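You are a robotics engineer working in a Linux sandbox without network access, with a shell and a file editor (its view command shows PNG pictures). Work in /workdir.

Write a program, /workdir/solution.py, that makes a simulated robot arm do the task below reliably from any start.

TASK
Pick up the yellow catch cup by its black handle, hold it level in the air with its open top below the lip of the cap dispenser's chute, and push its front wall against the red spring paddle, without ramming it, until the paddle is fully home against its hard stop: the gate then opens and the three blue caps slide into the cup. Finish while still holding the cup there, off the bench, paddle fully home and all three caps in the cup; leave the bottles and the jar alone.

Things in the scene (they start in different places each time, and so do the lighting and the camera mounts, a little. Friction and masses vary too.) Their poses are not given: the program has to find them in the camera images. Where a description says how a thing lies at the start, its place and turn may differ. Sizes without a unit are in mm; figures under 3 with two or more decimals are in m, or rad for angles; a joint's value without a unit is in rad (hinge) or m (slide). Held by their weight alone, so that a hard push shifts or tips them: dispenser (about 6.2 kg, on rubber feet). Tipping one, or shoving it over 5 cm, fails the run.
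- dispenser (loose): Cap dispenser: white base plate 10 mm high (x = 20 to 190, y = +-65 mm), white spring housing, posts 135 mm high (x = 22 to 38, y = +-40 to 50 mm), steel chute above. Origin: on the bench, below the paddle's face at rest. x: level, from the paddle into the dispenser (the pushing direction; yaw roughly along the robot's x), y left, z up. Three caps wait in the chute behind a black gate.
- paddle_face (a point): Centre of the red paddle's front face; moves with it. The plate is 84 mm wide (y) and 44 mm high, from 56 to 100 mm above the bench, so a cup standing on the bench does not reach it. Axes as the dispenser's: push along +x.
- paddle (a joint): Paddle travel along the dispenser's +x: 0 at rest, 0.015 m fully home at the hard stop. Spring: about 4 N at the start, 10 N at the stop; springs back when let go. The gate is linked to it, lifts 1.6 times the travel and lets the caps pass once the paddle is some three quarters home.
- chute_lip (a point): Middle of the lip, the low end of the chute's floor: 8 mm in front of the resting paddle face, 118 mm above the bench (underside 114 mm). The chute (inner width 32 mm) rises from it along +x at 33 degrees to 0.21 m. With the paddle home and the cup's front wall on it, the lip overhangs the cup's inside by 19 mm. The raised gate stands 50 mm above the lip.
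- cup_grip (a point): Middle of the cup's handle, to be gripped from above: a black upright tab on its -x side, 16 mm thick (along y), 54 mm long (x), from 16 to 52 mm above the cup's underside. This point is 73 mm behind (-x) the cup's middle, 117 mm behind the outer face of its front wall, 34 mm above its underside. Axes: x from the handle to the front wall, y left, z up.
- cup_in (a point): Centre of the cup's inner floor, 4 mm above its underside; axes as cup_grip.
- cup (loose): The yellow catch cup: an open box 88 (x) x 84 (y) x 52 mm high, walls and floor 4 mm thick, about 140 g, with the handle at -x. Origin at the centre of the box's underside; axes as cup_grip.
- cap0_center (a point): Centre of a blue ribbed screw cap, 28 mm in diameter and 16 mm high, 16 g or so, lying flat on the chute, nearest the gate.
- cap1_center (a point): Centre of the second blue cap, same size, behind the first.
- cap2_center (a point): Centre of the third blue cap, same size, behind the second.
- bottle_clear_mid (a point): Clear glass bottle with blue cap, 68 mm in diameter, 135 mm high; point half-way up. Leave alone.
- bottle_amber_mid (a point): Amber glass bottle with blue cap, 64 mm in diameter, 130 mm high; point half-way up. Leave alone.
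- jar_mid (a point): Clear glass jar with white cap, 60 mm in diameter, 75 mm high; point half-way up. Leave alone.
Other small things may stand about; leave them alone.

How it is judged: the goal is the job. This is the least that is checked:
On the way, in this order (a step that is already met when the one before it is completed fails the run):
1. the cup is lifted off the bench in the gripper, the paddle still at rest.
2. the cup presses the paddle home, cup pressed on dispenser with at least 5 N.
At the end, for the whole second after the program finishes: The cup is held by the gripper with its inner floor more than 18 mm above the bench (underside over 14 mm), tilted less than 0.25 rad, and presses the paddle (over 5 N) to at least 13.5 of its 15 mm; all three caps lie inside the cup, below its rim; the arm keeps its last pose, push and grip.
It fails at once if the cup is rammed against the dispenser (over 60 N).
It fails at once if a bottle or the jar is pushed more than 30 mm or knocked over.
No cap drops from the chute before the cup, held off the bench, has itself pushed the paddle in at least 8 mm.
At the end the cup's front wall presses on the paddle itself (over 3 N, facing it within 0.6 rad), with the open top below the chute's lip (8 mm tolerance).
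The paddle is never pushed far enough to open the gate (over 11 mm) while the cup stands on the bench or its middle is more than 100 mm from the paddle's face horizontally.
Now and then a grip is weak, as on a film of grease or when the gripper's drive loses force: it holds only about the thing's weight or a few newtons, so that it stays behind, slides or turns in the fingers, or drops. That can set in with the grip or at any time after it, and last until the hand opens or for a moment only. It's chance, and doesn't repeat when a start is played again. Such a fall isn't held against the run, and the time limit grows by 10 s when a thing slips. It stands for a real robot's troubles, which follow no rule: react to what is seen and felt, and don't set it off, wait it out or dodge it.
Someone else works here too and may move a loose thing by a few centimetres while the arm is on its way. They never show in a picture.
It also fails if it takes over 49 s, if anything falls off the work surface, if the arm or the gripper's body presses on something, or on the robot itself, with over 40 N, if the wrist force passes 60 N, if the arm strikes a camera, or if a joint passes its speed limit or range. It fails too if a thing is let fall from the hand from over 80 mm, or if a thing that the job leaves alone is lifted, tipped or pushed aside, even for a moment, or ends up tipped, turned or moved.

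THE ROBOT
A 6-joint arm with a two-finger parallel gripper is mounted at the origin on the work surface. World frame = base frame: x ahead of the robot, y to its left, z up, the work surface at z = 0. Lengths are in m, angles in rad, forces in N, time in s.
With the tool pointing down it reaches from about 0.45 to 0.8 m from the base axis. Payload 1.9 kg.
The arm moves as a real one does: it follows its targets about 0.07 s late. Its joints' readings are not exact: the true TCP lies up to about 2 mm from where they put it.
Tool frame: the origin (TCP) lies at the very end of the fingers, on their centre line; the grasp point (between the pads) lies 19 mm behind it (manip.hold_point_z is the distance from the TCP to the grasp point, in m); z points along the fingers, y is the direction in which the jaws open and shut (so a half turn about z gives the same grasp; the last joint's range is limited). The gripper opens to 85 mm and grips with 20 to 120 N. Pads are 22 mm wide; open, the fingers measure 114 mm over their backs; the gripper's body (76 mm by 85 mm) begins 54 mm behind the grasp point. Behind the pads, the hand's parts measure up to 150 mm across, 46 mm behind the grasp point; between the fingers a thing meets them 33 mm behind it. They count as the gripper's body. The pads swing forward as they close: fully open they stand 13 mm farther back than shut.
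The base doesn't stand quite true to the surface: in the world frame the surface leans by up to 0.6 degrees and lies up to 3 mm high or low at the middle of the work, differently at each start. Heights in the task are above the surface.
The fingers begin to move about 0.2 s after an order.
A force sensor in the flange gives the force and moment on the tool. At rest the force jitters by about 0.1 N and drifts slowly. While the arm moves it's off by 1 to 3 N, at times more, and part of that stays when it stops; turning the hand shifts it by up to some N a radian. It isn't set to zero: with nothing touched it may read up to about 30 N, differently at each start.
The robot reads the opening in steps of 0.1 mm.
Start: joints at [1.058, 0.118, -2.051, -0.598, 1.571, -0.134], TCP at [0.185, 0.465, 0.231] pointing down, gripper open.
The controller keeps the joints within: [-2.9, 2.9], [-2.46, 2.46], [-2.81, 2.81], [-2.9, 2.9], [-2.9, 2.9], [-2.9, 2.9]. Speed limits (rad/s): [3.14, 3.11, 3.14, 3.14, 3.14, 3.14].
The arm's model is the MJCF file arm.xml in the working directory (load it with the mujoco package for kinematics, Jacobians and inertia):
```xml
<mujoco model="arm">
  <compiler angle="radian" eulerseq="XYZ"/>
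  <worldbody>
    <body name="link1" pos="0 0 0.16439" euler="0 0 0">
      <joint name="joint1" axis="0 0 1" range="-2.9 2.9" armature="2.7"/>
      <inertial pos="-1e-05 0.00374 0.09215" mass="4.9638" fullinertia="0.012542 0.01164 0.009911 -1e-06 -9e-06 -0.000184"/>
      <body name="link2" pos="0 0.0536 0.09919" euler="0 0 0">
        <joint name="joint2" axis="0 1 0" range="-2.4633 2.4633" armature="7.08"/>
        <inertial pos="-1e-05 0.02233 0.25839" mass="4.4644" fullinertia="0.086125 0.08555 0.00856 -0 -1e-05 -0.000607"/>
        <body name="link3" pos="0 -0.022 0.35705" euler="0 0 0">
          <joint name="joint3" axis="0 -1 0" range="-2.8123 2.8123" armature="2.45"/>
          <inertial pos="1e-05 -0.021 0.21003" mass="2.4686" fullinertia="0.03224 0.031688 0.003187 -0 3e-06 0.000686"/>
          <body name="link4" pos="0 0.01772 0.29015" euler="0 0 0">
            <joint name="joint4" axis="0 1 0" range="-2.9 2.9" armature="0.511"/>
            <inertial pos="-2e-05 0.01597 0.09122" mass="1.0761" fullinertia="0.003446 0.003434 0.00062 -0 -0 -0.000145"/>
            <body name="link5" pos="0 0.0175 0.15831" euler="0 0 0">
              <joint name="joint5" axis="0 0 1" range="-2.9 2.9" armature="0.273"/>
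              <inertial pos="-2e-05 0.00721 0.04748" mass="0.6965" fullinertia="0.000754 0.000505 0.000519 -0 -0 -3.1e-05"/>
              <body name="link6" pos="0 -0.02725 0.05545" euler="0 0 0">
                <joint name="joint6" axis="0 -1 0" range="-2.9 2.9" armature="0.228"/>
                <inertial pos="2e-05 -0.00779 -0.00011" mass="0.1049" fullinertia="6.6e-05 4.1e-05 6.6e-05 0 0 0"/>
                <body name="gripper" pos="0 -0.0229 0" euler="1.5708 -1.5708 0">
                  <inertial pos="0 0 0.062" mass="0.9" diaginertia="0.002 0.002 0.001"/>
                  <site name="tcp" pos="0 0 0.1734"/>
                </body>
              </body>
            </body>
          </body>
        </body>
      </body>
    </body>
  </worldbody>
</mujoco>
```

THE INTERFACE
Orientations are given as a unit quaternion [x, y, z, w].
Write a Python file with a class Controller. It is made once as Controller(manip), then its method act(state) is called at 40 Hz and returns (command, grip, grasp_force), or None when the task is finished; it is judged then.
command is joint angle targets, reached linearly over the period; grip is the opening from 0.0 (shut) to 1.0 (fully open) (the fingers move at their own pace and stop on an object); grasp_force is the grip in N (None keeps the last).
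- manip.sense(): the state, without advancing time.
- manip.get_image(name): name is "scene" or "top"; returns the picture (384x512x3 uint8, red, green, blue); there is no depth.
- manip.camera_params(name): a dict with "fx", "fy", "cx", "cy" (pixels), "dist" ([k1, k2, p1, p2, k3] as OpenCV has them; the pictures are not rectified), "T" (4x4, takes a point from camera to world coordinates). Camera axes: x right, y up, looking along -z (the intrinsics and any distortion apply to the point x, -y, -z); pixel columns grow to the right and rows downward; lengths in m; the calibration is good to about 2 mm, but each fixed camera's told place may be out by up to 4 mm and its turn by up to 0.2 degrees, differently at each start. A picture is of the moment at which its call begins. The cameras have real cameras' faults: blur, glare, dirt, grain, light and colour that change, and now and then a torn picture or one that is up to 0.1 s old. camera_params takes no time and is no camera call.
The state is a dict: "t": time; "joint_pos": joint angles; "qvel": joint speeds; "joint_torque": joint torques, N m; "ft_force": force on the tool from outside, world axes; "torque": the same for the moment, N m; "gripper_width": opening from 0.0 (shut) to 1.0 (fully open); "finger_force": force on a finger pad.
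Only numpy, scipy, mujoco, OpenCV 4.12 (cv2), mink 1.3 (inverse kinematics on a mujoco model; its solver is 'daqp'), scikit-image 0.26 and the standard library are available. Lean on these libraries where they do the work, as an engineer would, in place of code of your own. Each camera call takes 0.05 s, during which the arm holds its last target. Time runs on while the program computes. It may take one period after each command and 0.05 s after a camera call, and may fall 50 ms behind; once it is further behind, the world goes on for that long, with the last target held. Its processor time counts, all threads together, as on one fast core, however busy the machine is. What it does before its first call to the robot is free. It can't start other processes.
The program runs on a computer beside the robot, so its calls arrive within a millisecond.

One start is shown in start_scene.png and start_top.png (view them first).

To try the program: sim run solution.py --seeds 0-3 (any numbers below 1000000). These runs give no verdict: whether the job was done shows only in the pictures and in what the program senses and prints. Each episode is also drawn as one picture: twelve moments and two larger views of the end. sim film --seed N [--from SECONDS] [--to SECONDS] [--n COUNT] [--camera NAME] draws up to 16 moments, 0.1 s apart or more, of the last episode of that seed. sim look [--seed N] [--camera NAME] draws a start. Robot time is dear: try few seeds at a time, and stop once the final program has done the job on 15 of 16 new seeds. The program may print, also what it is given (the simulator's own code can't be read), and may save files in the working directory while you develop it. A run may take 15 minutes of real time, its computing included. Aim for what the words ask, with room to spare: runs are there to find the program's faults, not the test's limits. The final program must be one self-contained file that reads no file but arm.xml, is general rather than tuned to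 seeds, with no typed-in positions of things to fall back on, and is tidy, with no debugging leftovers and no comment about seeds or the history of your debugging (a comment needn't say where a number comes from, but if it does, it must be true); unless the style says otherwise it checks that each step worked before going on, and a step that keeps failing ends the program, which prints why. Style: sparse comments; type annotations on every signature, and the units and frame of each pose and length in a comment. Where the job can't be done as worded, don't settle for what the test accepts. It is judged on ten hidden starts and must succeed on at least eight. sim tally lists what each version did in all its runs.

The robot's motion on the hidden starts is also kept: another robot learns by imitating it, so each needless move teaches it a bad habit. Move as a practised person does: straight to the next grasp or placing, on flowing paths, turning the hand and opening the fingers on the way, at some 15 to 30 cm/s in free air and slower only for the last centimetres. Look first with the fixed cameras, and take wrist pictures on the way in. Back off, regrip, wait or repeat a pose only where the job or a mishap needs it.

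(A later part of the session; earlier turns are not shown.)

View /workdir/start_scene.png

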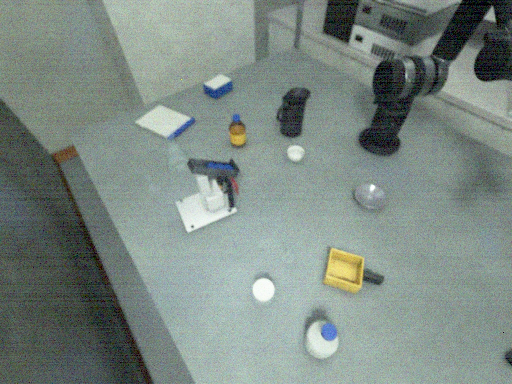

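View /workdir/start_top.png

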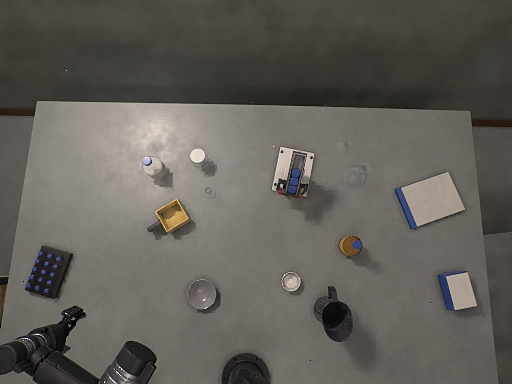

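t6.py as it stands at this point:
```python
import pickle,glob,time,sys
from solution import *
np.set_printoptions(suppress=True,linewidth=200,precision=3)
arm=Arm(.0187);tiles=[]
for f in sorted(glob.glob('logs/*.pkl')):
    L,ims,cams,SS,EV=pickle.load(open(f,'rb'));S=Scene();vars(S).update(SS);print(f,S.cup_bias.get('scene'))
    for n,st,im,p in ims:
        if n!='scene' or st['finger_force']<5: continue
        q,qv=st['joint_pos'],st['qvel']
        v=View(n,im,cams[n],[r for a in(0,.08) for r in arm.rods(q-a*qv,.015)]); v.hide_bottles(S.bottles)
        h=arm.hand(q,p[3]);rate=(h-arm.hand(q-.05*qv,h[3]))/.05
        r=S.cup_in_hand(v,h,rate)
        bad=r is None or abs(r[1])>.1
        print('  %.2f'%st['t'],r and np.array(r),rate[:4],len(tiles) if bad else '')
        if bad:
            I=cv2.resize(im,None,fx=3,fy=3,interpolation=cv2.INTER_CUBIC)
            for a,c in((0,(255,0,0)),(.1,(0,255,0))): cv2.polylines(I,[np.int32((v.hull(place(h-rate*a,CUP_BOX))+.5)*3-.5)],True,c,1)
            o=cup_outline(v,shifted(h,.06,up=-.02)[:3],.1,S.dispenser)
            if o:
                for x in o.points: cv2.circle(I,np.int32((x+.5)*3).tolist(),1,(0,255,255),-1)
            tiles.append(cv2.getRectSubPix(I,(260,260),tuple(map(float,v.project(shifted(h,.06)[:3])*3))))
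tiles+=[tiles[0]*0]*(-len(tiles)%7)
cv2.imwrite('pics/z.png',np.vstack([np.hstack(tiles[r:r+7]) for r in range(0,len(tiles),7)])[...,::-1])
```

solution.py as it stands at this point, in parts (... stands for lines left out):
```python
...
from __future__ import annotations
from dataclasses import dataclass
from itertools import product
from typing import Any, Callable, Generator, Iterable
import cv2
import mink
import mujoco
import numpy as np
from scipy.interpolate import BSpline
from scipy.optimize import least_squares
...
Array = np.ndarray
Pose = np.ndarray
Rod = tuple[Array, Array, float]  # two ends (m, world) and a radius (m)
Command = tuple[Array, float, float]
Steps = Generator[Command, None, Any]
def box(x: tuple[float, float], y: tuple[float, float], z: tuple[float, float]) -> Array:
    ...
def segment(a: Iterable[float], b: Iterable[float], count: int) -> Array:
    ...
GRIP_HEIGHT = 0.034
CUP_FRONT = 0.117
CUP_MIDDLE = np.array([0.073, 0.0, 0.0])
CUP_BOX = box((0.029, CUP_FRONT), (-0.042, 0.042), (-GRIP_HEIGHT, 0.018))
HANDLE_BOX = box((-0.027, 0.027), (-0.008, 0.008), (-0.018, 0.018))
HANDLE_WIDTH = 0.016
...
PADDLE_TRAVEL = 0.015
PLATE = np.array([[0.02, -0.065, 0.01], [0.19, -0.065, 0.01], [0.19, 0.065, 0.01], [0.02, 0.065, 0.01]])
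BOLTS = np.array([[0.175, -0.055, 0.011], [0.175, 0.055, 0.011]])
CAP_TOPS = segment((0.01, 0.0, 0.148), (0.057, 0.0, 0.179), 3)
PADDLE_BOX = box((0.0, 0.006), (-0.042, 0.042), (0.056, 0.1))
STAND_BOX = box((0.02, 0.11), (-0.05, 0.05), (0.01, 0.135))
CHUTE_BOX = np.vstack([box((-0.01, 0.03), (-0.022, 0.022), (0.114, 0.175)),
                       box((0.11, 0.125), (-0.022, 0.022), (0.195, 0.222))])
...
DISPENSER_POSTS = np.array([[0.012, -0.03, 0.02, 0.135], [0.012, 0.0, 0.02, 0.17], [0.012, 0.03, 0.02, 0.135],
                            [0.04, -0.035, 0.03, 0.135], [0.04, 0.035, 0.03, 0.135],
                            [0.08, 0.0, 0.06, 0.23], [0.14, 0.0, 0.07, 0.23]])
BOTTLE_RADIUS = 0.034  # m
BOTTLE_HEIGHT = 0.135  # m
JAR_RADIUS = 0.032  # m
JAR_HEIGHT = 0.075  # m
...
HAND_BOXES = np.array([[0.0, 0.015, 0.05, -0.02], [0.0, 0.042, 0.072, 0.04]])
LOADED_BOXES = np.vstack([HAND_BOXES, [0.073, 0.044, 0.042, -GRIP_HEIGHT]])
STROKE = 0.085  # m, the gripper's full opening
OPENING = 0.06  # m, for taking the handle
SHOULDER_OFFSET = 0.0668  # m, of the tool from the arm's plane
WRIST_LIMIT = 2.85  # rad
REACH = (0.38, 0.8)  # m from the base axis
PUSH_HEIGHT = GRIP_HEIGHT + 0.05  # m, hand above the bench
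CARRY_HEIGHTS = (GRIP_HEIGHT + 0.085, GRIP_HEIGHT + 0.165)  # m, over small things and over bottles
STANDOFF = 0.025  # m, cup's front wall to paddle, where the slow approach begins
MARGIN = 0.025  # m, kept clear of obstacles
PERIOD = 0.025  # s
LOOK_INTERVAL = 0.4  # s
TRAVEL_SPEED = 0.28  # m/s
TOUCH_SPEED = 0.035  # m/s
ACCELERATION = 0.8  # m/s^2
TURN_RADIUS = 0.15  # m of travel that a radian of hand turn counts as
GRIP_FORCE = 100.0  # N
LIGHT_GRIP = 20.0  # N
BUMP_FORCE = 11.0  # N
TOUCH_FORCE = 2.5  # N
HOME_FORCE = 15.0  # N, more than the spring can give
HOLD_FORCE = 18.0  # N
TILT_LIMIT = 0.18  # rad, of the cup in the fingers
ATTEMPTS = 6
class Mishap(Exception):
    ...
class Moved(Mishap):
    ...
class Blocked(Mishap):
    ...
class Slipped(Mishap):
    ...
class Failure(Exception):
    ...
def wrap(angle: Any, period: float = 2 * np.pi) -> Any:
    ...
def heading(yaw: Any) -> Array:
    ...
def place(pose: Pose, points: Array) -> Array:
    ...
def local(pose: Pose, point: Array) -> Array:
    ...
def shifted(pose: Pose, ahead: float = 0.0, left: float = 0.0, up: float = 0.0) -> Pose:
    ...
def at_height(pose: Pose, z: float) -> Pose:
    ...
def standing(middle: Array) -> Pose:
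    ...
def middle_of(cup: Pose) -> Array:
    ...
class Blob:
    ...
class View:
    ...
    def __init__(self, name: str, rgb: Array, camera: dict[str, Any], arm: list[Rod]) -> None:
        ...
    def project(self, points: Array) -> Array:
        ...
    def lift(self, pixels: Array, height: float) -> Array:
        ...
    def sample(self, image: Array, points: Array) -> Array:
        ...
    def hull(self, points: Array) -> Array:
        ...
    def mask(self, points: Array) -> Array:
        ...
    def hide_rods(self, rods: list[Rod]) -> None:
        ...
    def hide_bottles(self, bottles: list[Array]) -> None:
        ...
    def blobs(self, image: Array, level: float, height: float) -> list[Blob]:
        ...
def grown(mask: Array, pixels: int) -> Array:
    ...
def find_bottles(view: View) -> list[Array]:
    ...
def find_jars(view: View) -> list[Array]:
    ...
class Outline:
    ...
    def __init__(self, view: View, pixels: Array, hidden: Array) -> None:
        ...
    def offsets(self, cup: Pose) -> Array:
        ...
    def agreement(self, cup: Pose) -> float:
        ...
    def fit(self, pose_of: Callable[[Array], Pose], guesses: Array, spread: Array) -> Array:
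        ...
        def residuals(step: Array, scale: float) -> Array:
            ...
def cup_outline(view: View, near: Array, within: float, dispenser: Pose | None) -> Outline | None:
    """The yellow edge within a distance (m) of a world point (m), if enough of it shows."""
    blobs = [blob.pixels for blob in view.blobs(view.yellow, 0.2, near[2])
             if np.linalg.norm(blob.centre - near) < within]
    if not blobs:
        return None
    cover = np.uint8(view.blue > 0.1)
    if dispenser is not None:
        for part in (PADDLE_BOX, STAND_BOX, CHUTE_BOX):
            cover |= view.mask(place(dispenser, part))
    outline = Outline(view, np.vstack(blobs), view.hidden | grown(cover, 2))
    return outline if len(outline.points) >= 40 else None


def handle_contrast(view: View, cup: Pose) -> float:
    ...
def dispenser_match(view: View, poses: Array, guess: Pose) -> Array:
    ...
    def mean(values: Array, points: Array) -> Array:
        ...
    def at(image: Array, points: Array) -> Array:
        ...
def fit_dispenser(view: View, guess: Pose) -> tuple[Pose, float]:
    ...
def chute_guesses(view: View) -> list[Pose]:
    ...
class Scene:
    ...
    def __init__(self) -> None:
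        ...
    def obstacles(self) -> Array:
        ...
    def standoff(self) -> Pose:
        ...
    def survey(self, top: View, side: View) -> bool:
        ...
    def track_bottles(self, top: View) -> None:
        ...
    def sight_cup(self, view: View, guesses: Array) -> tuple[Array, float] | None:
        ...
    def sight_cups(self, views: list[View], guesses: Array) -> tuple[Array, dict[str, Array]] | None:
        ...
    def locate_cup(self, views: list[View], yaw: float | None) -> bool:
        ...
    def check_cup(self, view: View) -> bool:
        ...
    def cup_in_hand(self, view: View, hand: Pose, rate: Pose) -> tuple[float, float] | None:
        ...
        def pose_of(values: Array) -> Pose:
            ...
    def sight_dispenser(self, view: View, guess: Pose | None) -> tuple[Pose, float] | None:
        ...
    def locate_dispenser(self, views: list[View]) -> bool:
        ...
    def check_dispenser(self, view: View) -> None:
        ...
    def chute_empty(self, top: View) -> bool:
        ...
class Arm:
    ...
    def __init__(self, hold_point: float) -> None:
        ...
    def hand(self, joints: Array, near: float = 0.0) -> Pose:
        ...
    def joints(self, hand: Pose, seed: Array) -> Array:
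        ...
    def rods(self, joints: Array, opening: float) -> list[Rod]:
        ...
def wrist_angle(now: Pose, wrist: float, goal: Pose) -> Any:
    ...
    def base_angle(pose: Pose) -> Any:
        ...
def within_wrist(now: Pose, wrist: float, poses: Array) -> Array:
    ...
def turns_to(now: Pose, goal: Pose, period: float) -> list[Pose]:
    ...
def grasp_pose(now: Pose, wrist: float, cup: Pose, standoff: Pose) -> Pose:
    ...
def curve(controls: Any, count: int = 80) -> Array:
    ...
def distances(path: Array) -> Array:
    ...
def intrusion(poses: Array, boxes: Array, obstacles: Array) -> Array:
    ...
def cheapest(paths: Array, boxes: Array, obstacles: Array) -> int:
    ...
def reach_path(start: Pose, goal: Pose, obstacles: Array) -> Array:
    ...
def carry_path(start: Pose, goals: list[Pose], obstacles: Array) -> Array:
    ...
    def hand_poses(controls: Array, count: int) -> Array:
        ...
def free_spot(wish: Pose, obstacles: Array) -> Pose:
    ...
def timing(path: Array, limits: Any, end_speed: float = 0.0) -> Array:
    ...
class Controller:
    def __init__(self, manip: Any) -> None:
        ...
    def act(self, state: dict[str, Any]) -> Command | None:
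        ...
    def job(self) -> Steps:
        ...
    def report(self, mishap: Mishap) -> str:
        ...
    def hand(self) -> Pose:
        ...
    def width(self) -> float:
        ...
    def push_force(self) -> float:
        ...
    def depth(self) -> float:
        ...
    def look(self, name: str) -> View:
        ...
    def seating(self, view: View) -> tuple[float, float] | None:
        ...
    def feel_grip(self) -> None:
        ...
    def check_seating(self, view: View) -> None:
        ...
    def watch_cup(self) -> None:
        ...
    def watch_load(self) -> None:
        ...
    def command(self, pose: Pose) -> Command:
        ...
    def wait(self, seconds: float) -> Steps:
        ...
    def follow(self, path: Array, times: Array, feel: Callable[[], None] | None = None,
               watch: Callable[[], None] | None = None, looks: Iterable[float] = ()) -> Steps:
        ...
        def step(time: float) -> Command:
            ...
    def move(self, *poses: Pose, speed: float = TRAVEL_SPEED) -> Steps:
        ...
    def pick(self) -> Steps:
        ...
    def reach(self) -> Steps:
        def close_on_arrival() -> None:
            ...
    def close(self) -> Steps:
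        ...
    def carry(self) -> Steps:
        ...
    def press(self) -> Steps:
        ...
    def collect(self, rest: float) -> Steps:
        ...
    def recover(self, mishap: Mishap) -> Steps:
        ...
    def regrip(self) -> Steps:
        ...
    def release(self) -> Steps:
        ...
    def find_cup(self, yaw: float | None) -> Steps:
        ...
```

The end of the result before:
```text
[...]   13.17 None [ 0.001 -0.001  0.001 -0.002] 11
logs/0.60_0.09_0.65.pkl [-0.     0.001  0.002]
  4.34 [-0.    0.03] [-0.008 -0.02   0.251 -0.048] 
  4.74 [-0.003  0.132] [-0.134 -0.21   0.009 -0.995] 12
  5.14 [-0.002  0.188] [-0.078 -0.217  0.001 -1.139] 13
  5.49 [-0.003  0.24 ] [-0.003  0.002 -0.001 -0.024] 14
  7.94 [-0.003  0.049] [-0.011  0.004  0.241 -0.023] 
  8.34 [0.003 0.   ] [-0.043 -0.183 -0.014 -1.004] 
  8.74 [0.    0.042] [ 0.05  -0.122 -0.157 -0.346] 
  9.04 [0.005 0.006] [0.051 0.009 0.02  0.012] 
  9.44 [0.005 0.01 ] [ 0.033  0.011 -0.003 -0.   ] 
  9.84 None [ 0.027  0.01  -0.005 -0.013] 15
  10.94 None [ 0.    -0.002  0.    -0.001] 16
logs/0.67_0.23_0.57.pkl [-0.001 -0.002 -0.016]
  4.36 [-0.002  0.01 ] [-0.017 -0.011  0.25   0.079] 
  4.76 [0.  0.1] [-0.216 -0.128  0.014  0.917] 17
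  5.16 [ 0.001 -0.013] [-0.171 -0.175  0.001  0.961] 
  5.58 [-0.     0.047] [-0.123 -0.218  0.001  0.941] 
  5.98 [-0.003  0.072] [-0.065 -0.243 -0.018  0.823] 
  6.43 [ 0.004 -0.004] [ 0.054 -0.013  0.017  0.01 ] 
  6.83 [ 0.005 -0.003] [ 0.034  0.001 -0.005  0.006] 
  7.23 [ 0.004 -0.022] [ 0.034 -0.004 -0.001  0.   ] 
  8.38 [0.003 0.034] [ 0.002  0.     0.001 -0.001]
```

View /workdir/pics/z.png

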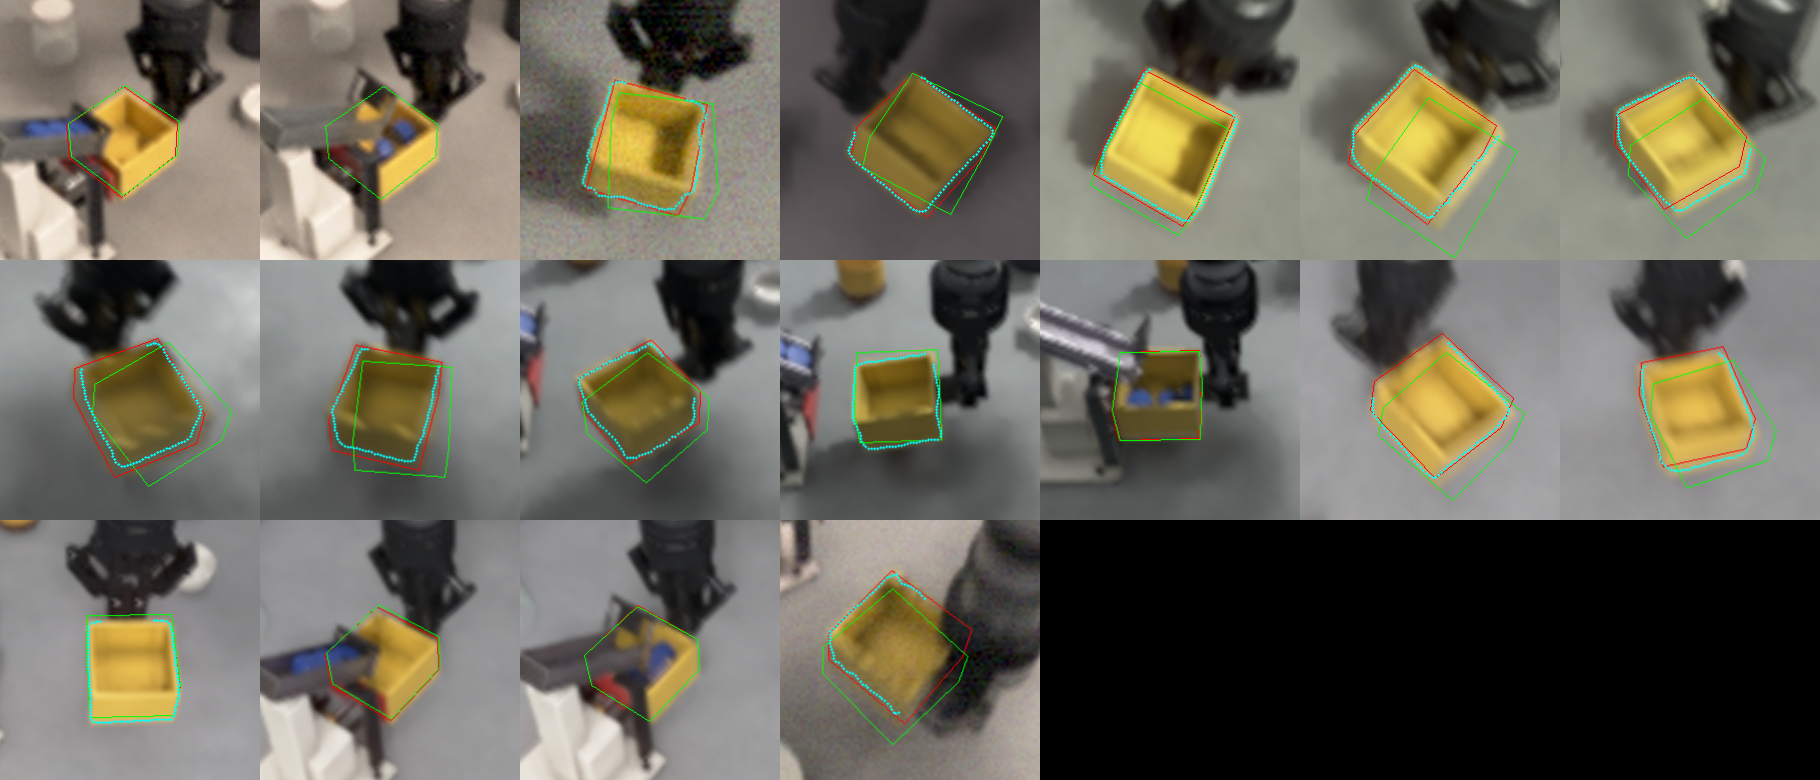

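```bash
cd /workdir; cat > t7.py <<'E'
import pickle,glob,time,sys
import solution
from solution import *
np.set_printoptions(suppress=True,linewidth=200,precision=2)
arm=Arm(.0187)
src=open('solution.py').read()
def cih(S,view,hand,rate,off):
    def pose_of(values):
        slide, left, up, age, pitch = values
        return shifted(hand + bias - rate * age, slide, left, up) + (0, 0, 0, 0, pitch)
    bias = np.r_[S.cup_bias.get(view.name, np.zeros(3))[:2], 0.0, 0.0, 0.0]
    o = cup_outline(view, shifted(hand, 0.06, up=-0.02)[:3], 0.1, S.dispenser)
    if o is None: return None
    R=[]
    for ps,sp in (((-off,),1e-4),(np.array((0,.3,.6,.9,1.2))-off,.2)):
        g=np.array([(0,0,0,a,p) for p,a in product(ps,(0.01,.08))])
        v=o.fit(pose_of,g,np.array([.004,.002,.0015,.02,sp])); R.append((v,np.minimum(np.abs(o.offsets(pose_of(v))),4).mean()))
    return np.array([R[0][1],R[0][1]-R[1][1],R[1][0][4]+off,R[0][0][0]*1e3,len(o.points)])
for f in sorted(glob.glob('logs/*.pkl')):
    L,ims,cams,SS,EV=pickle.load(open(f,'rb'));S=Scene();vars(S).update(SS);print(f)
    for n,st,im,p in ims:
        if n!='scene' or st['finger_force']<5: continue
        q,qv=st['joint_pos'],st['qvel']
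        v=View(n,im,cams[n],[r for a in(0,.05) for r in arm.rods(q-a*qv,.015)]); v.hide_bottles(S.bottles)
        h=arm.hand(q,p[3]);rate=(h-arm.hand(q-.05*qv,h[3]))/.05
        sp=np.linalg.norm(place(h+rate*.01,CUP_MIDDLE)-place(h,CUP_MIDDLE))*100
        r=[cih(S,v,h,rate,o) for o in (0,.25,.7)]
        print('  %5.2f v%.2f d%4.0f'%(st['t'],sp,1e3*local(S.dispenser,shifted(h,.117)[:3])[0]),r[0],*[x[:3] for x in r[1:] if x is not None])
E
sed -i 's/len(outline.points) >= 40 else/len(outline.points) >= 25 else/' solution.py; python t7.py
```

```text
logs/0.44_0.20_0.59.pkl
   4.66 v0.24 d -45 [  0.87   0.    -0.     1.28 102.  ] [1.3  0.43 0.25] [1.95 1.13 0.65]
   5.06 v0.23 d -37 [  0.72   0.11   0.07   3.03 118.  ] [1.66 1.06 0.32] [2.56 1.95 0.77]
   5.46 v0.21 d -33 [  0.65   0.03   0.05   3.67 104.  ] [1.46 0.84 0.3 ] [2.13 1.52 0.76]
   5.88 v0.20 d -35 [ 0.45  0.01  0.03  2.5  89.  ] [1.01 0.57 0.28] [2.31 1.87 0.72]
   6.28 v0.14 d -40 [ 0.84 -0.01  0.02  0.12 62.  ] [1.04 0.19 0.28] [3.13 2.16 0.78]
   6.48 v0.07 d -25 [ 0.33 -0.02  0.02  6.78 45.  ] [0.76 0.42 0.28] [3.38 3.03 0.73]
   6.88 v0.04 d -12 [ 0.22 -0.02  0.02  7.06 39.  ] [0.79 0.54 0.28] [3.32 3.06 0.73]
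   8.33 v0.00 d  14 [ 0.69 -0.04  0.11  7.85 33.  ] [1.83 1.13 0.34] [3.19 2.46 0.81]
logs/0.50_0.09_0.64.pkl
   3.62 v0.24 d-150 [  0.38  -0.     0.02  -2.46 107.  ] [0.58 0.2  0.27] [1.52 1.13 0.72]
   4.03 v0.17 d-104 [  0.74   0.2   -0.25   1.9  112.  ] [ 0.54 -0.01  0.01] [1.75 1.2  0.47]
   4.38 v0.00 d -76 [ 0.42  0.01  0.05  0.25 97.  ] [0.63 0.22 0.3 ] [2.26 1.85 0.74]
   6.90 v0.24 d -70 [ 0.37  0.01 -0.05  2.01 94.  ] [0.41 0.04 0.09] [1.26 0.9  0.65]
   7.30 v0.21 d -52 [  0.49   0.01  -0.03   2.55 106.  ] [0.59 0.1  0.23] [1.43 0.94 0.66]
   7.88 v0.06 d -23 [ 0.62  0.05  0.07  3.08 91.  ] [1.19 0.62 0.33] [2.3  1.72 0.78]
   8.28 v0.04 d -12 [ 0.48  0.02  0.03  3.   84.  ] [0.9  0.44 0.29] [2.04 1.58 0.74]
   8.68 v0.03 d  -0 [ 0.42 -0.01  0.02  3.22 72.  ] [0.7  0.27 0.28] [1.87 1.43 0.74]
   9.97 v0.00 d  18 [ 0.51 -0.01  0.04  2.91 57.  ] [0.82 0.3  0.3 ] [2.12 1.58 0.76]
logs/0.51_0.11_0.64.pkl
   3.80 v0.24 d-242 [ 0.27  0.03  0.04 -2.62 54.  ] [0.58 0.33 0.29] [0.85 0.5  0.64]
   4.20 v0.07 d-216 [ 0.36  0.22  0.1  -2.32 90.  ] [1.26 1.12 0.35] [2.29 2.1  0.82]
   4.60 v0.11 d-162 [ 0.45  0.17  0.1  -4.11 87.  ] [1.09 0.82 0.35] [2.58 2.31 0.81]
   5.03 v0.12 d -95 [  0.21   0.02  -0.05  -2.88 109.  ] [0.38 0.2  0.2 ] [2.08 1.9  0.64]
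   5.42 v0.16 d -51 [ 0.59  0.05  0.07 -3.32 91.  ] [0.88 0.34 0.32] [2.22 1.67 0.77]
   5.83 v0.04 d -24 [ 0.72  0.08  0.06 -2.15 74.  ] [1.29 0.65 0.31] [2.39 1.74 0.75]
   6.22 v0.03 d -12 [ 0.66  0.11  0.08 -1.67 64.  ] [1.21 0.66 0.35] [2.32 1.78 0.81]
   6.62 v0.03 d  -0 [ 0.23  0.04  0.04 -0.66 46.  ] [0.88 0.69 0.3 ] [2.5  2.32 0.76]
   7.90 v0.00 d  20 [ 1.63  0.02  0.06 -1.88 62.  ] [1.88 0.27 0.32] [2.76 1.15 0.78]
logs/0.52_0.23_0.62.pkl
   4.08 v0.25 d-107 [  0.28   0.    -0.04   0.13 105.  ] [ 0.27 -0.01  0.22] [0.74 0.48 0.59]
   4.48 v0.32 d -89 [ 0.58  0.17 -0.22  0.71 99.  ] [ 0.4  -0.    0.02] [1.3  0.9  0.48]
   4.83 v0.00 d -75 [ 0.22 -0.    0.02 -0.84 95.  ] [0.6  0.38 0.28] [2.34 2.12 0.71]
   7.26 v0.24 d -79 [ 0.25  0.01 -0.04  0.79 85.  ] [0.4  0.16 0.22] [1.31 1.08 0.65]
   7.66 v0.33 d -65 [ 1.11  0.2  -0.26  0.39 99.  ] [ 0.91  0.   -0.  ] [1.51 0.6  0.44]
   8.01 v0.00 d -54 [ 0.3   0.01  0.05 -1.02 98.  ] [1.01 0.72 0.3 ] [2.47 2.18 0.75]
  10.43 v0.20 d -58 [ 0.36 -0.    0.02 -0.66 91.  ] [0.78 0.42 0.27] [1.68 1.29 0.68]
  10.83 v0.14 d -45 [ 0.42  0.03  0.07  0.37 99.  ] [1.18 0.79 0.32] [1.98 1.57 0.74]
  11.08 v0.04 d -24 [ 0.36  0.03  0.06 -0.34 94.  ] [1.38 1.06 0.31] [2.98 2.65 0.76]
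  11.48 v0.04 d -12 [ 0.31  0.01  0.05  0.38 86.  ] [1.29 1.   0.3 ] [2.93 2.63 0.75]
  11.88 v0.03 d  -0 [ 0.22 -0.05  0.05  1.54 65.  ] [0.95 0.67 0.3 ] [3.24 2.95 0.75]
  13.18 v0.00 d  17 [ 0.28 -0.04  0.06  0.41 60.  ] [1.   0.67 0.31] [3.08 2.75 0.77]
logs/0.57_0.10_0.64.pkl
   3.79 v0.24 d-304 [ 0.52  0.08  0.07 -2.21 84.  ] [1.03 0.59 0.32] [1.65 1.21 0.76]
   4.19 v0.22 d-232 [ 1.4   0.5   0.28 -3.88 95.  ] [1.7  0.8  0.53] [1.86 0.96 0.98]
   4.59 v0.21 d-136 [ 1.08  0.39  0.36 -4.59 91.  ] [1.35 0.66 0.61] [2.05 1.35 1.05]
   4.94 v0.00 d -98 [ 0.84  0.13  0.1  -4.32 87.  ] [1.16 0.46 0.36] [2.48 1.74 0.78]
   7.37 v0.24 d-103 [ 0.79  0.13  0.16 -2.84 82.  ] [0.79 0.08 0.17] [1.85 1.19 0.86]
   7.77 v0.23 d -73 [ 0.76  0.24  0.14 -1.18 90.  ] [1.2  0.69 0.39] [2.02 1.5  0.84]
   8.32 v0.00 d -46 [  0.62   0.07   0.11   3.46 100.  ] [1.9  1.35 0.37] [3.28 2.72 0.82]
  10.57 v0.19 d -47 [ 0.24 -0.   -0.   -0.74 85.  ] [0.74 0.49 0.25] [1.82 1.57 0.69]
  11.09 v0.03 d -23 [ 0.39 -0.   -0.    0.19 83.  ] [1.18 0.79 0.25] [2.81 2.42 0.7 ]
  11.49 v0.03 d -12 [ 0.44  0.01  0.01  1.49 63.  ] [1.32 0.89 0.26] [3.56 3.13 0.7 ]
  11.89 v0.04 d  -0 [ 0.31  0.01  0.01  3.24 50.  ] [1.22 0.91 0.26] [3.5  3.19 0.7 ]
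  13.17 v0.00 d  20 [ 0.23 -0.01 -0.    3.12 38.  ] [1.1  0.87 0.25] [3.43 3.19 0.69]
logs/0.60_0.09_0.65.pkl
   4.34 v0.25 d  27 [ 0.31  0.01  0.02 -1.18 98.  ] [1.06 0.76 0.32] [1.59 1.29 0.77]
   4.74 v0.22 d   4 [ 0.53  0.29  0.14 -3.28 83.  ] [1.2  0.97 0.39] [2.   1.76 0.85]
   5.14 v0.25 d -21 [ 0.52  0.11  0.14  3.98 97.  ] [0.94 0.53 0.4 ] [2.3  1.89 0.85]
   5.49 v0.00 d -29 [  0.39   0.21   0.24   2.84 100.  ] [0.64 0.46 0.47] [2.41 2.23 0.93]
   7.94 v0.24 d -36 [ 0.19  0.02  0.09 -1.18 91.  ] [0.32 0.15 0.35] [1.94 1.78 0.83]
   8.34 v0.24 d -61 [ 0.17 -0.    0.01  2.68 92.  ] [0.36 0.19 0.27] [2.27 2.09 0.73]
   8.74 v0.22 d -40 [ 0.3   0.01  0.05  2.01 62.  ] [0.61 0.32 0.3 ] [3.02 2.73 0.76]
   9.04 v0.06 d -24 [ 0.28 -0.    0.02  4.49 45.  ] [0.68 0.4  0.27] [3.28 2.98 0.73]
   9.44 v0.04 d -12 [ 0.23 -0.01  0.02  4.96 40.  ] [0.65 0.41 0.27] [3.13 2.88 0.73]
   9.84 v0.03 d  -0 [ 0.2  -0.01  0.01  4.35 35.  ] [0.59 0.38 0.26] [3.09 2.87 0.72]
  10.94 v0.00 d  15 [ 0.79 -0.02  0.05  5.01 30.  ] [1.47 0.65 0.3 ] [3.02 2.19 0.78]
logs/0.67_0.23_0.57.pkl
   4.36 v0.25 d  75 [ 0.49  0.01  0.03 -2.01 60.  ] [0.47 0.01 0.33] [0.52 0.07 0.25]
   4.76 v0.19 d  46 [ 0.58  0.11  0.1  -1.94 70.  ] [0.97 0.51 0.36] [1.6  1.14 0.8 ]
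   5.16 v0.18 d  12 [ 0.6   0.   -0.    0.29 98.  ] [1.16 0.56 0.25] [2.38 1.78 0.7 ]
   5.58 v0.18 d -13 [  0.62   0.1    0.05  -0.31 117.  ] [1.45 0.92 0.3 ] [2.39 1.87 0.75]
   5.98 v0.19 d -31 [ 0.92  0.08  0.08 -2.95 97.  ] [1.52 0.67 0.33] [2.05 1.2  0.77]
   6.43 v0.06 d -23 [ 0.82 -0.    0.    3.1  64.  ] [1.13 0.3  0.26] [2.85 2.02 0.69]
   6.83 v0.03 d -12 [ 0.4  -0.02  0.02  4.22 51.  ] [0.8  0.38 0.27] [2.99 2.6  0.7 ]
   7.23 v0.03 d  -0 [ 0.38  0.02 -0.02  3.53 47.  ] [0.73 0.37 0.23] [2.85 2.49 0.68]
   8.38 v0.00 d  16 [ 0.88 -0.01  0.04  3.37 49.  ] [1.31 0.42 0.29] [3.13 2.23 0.75]
```

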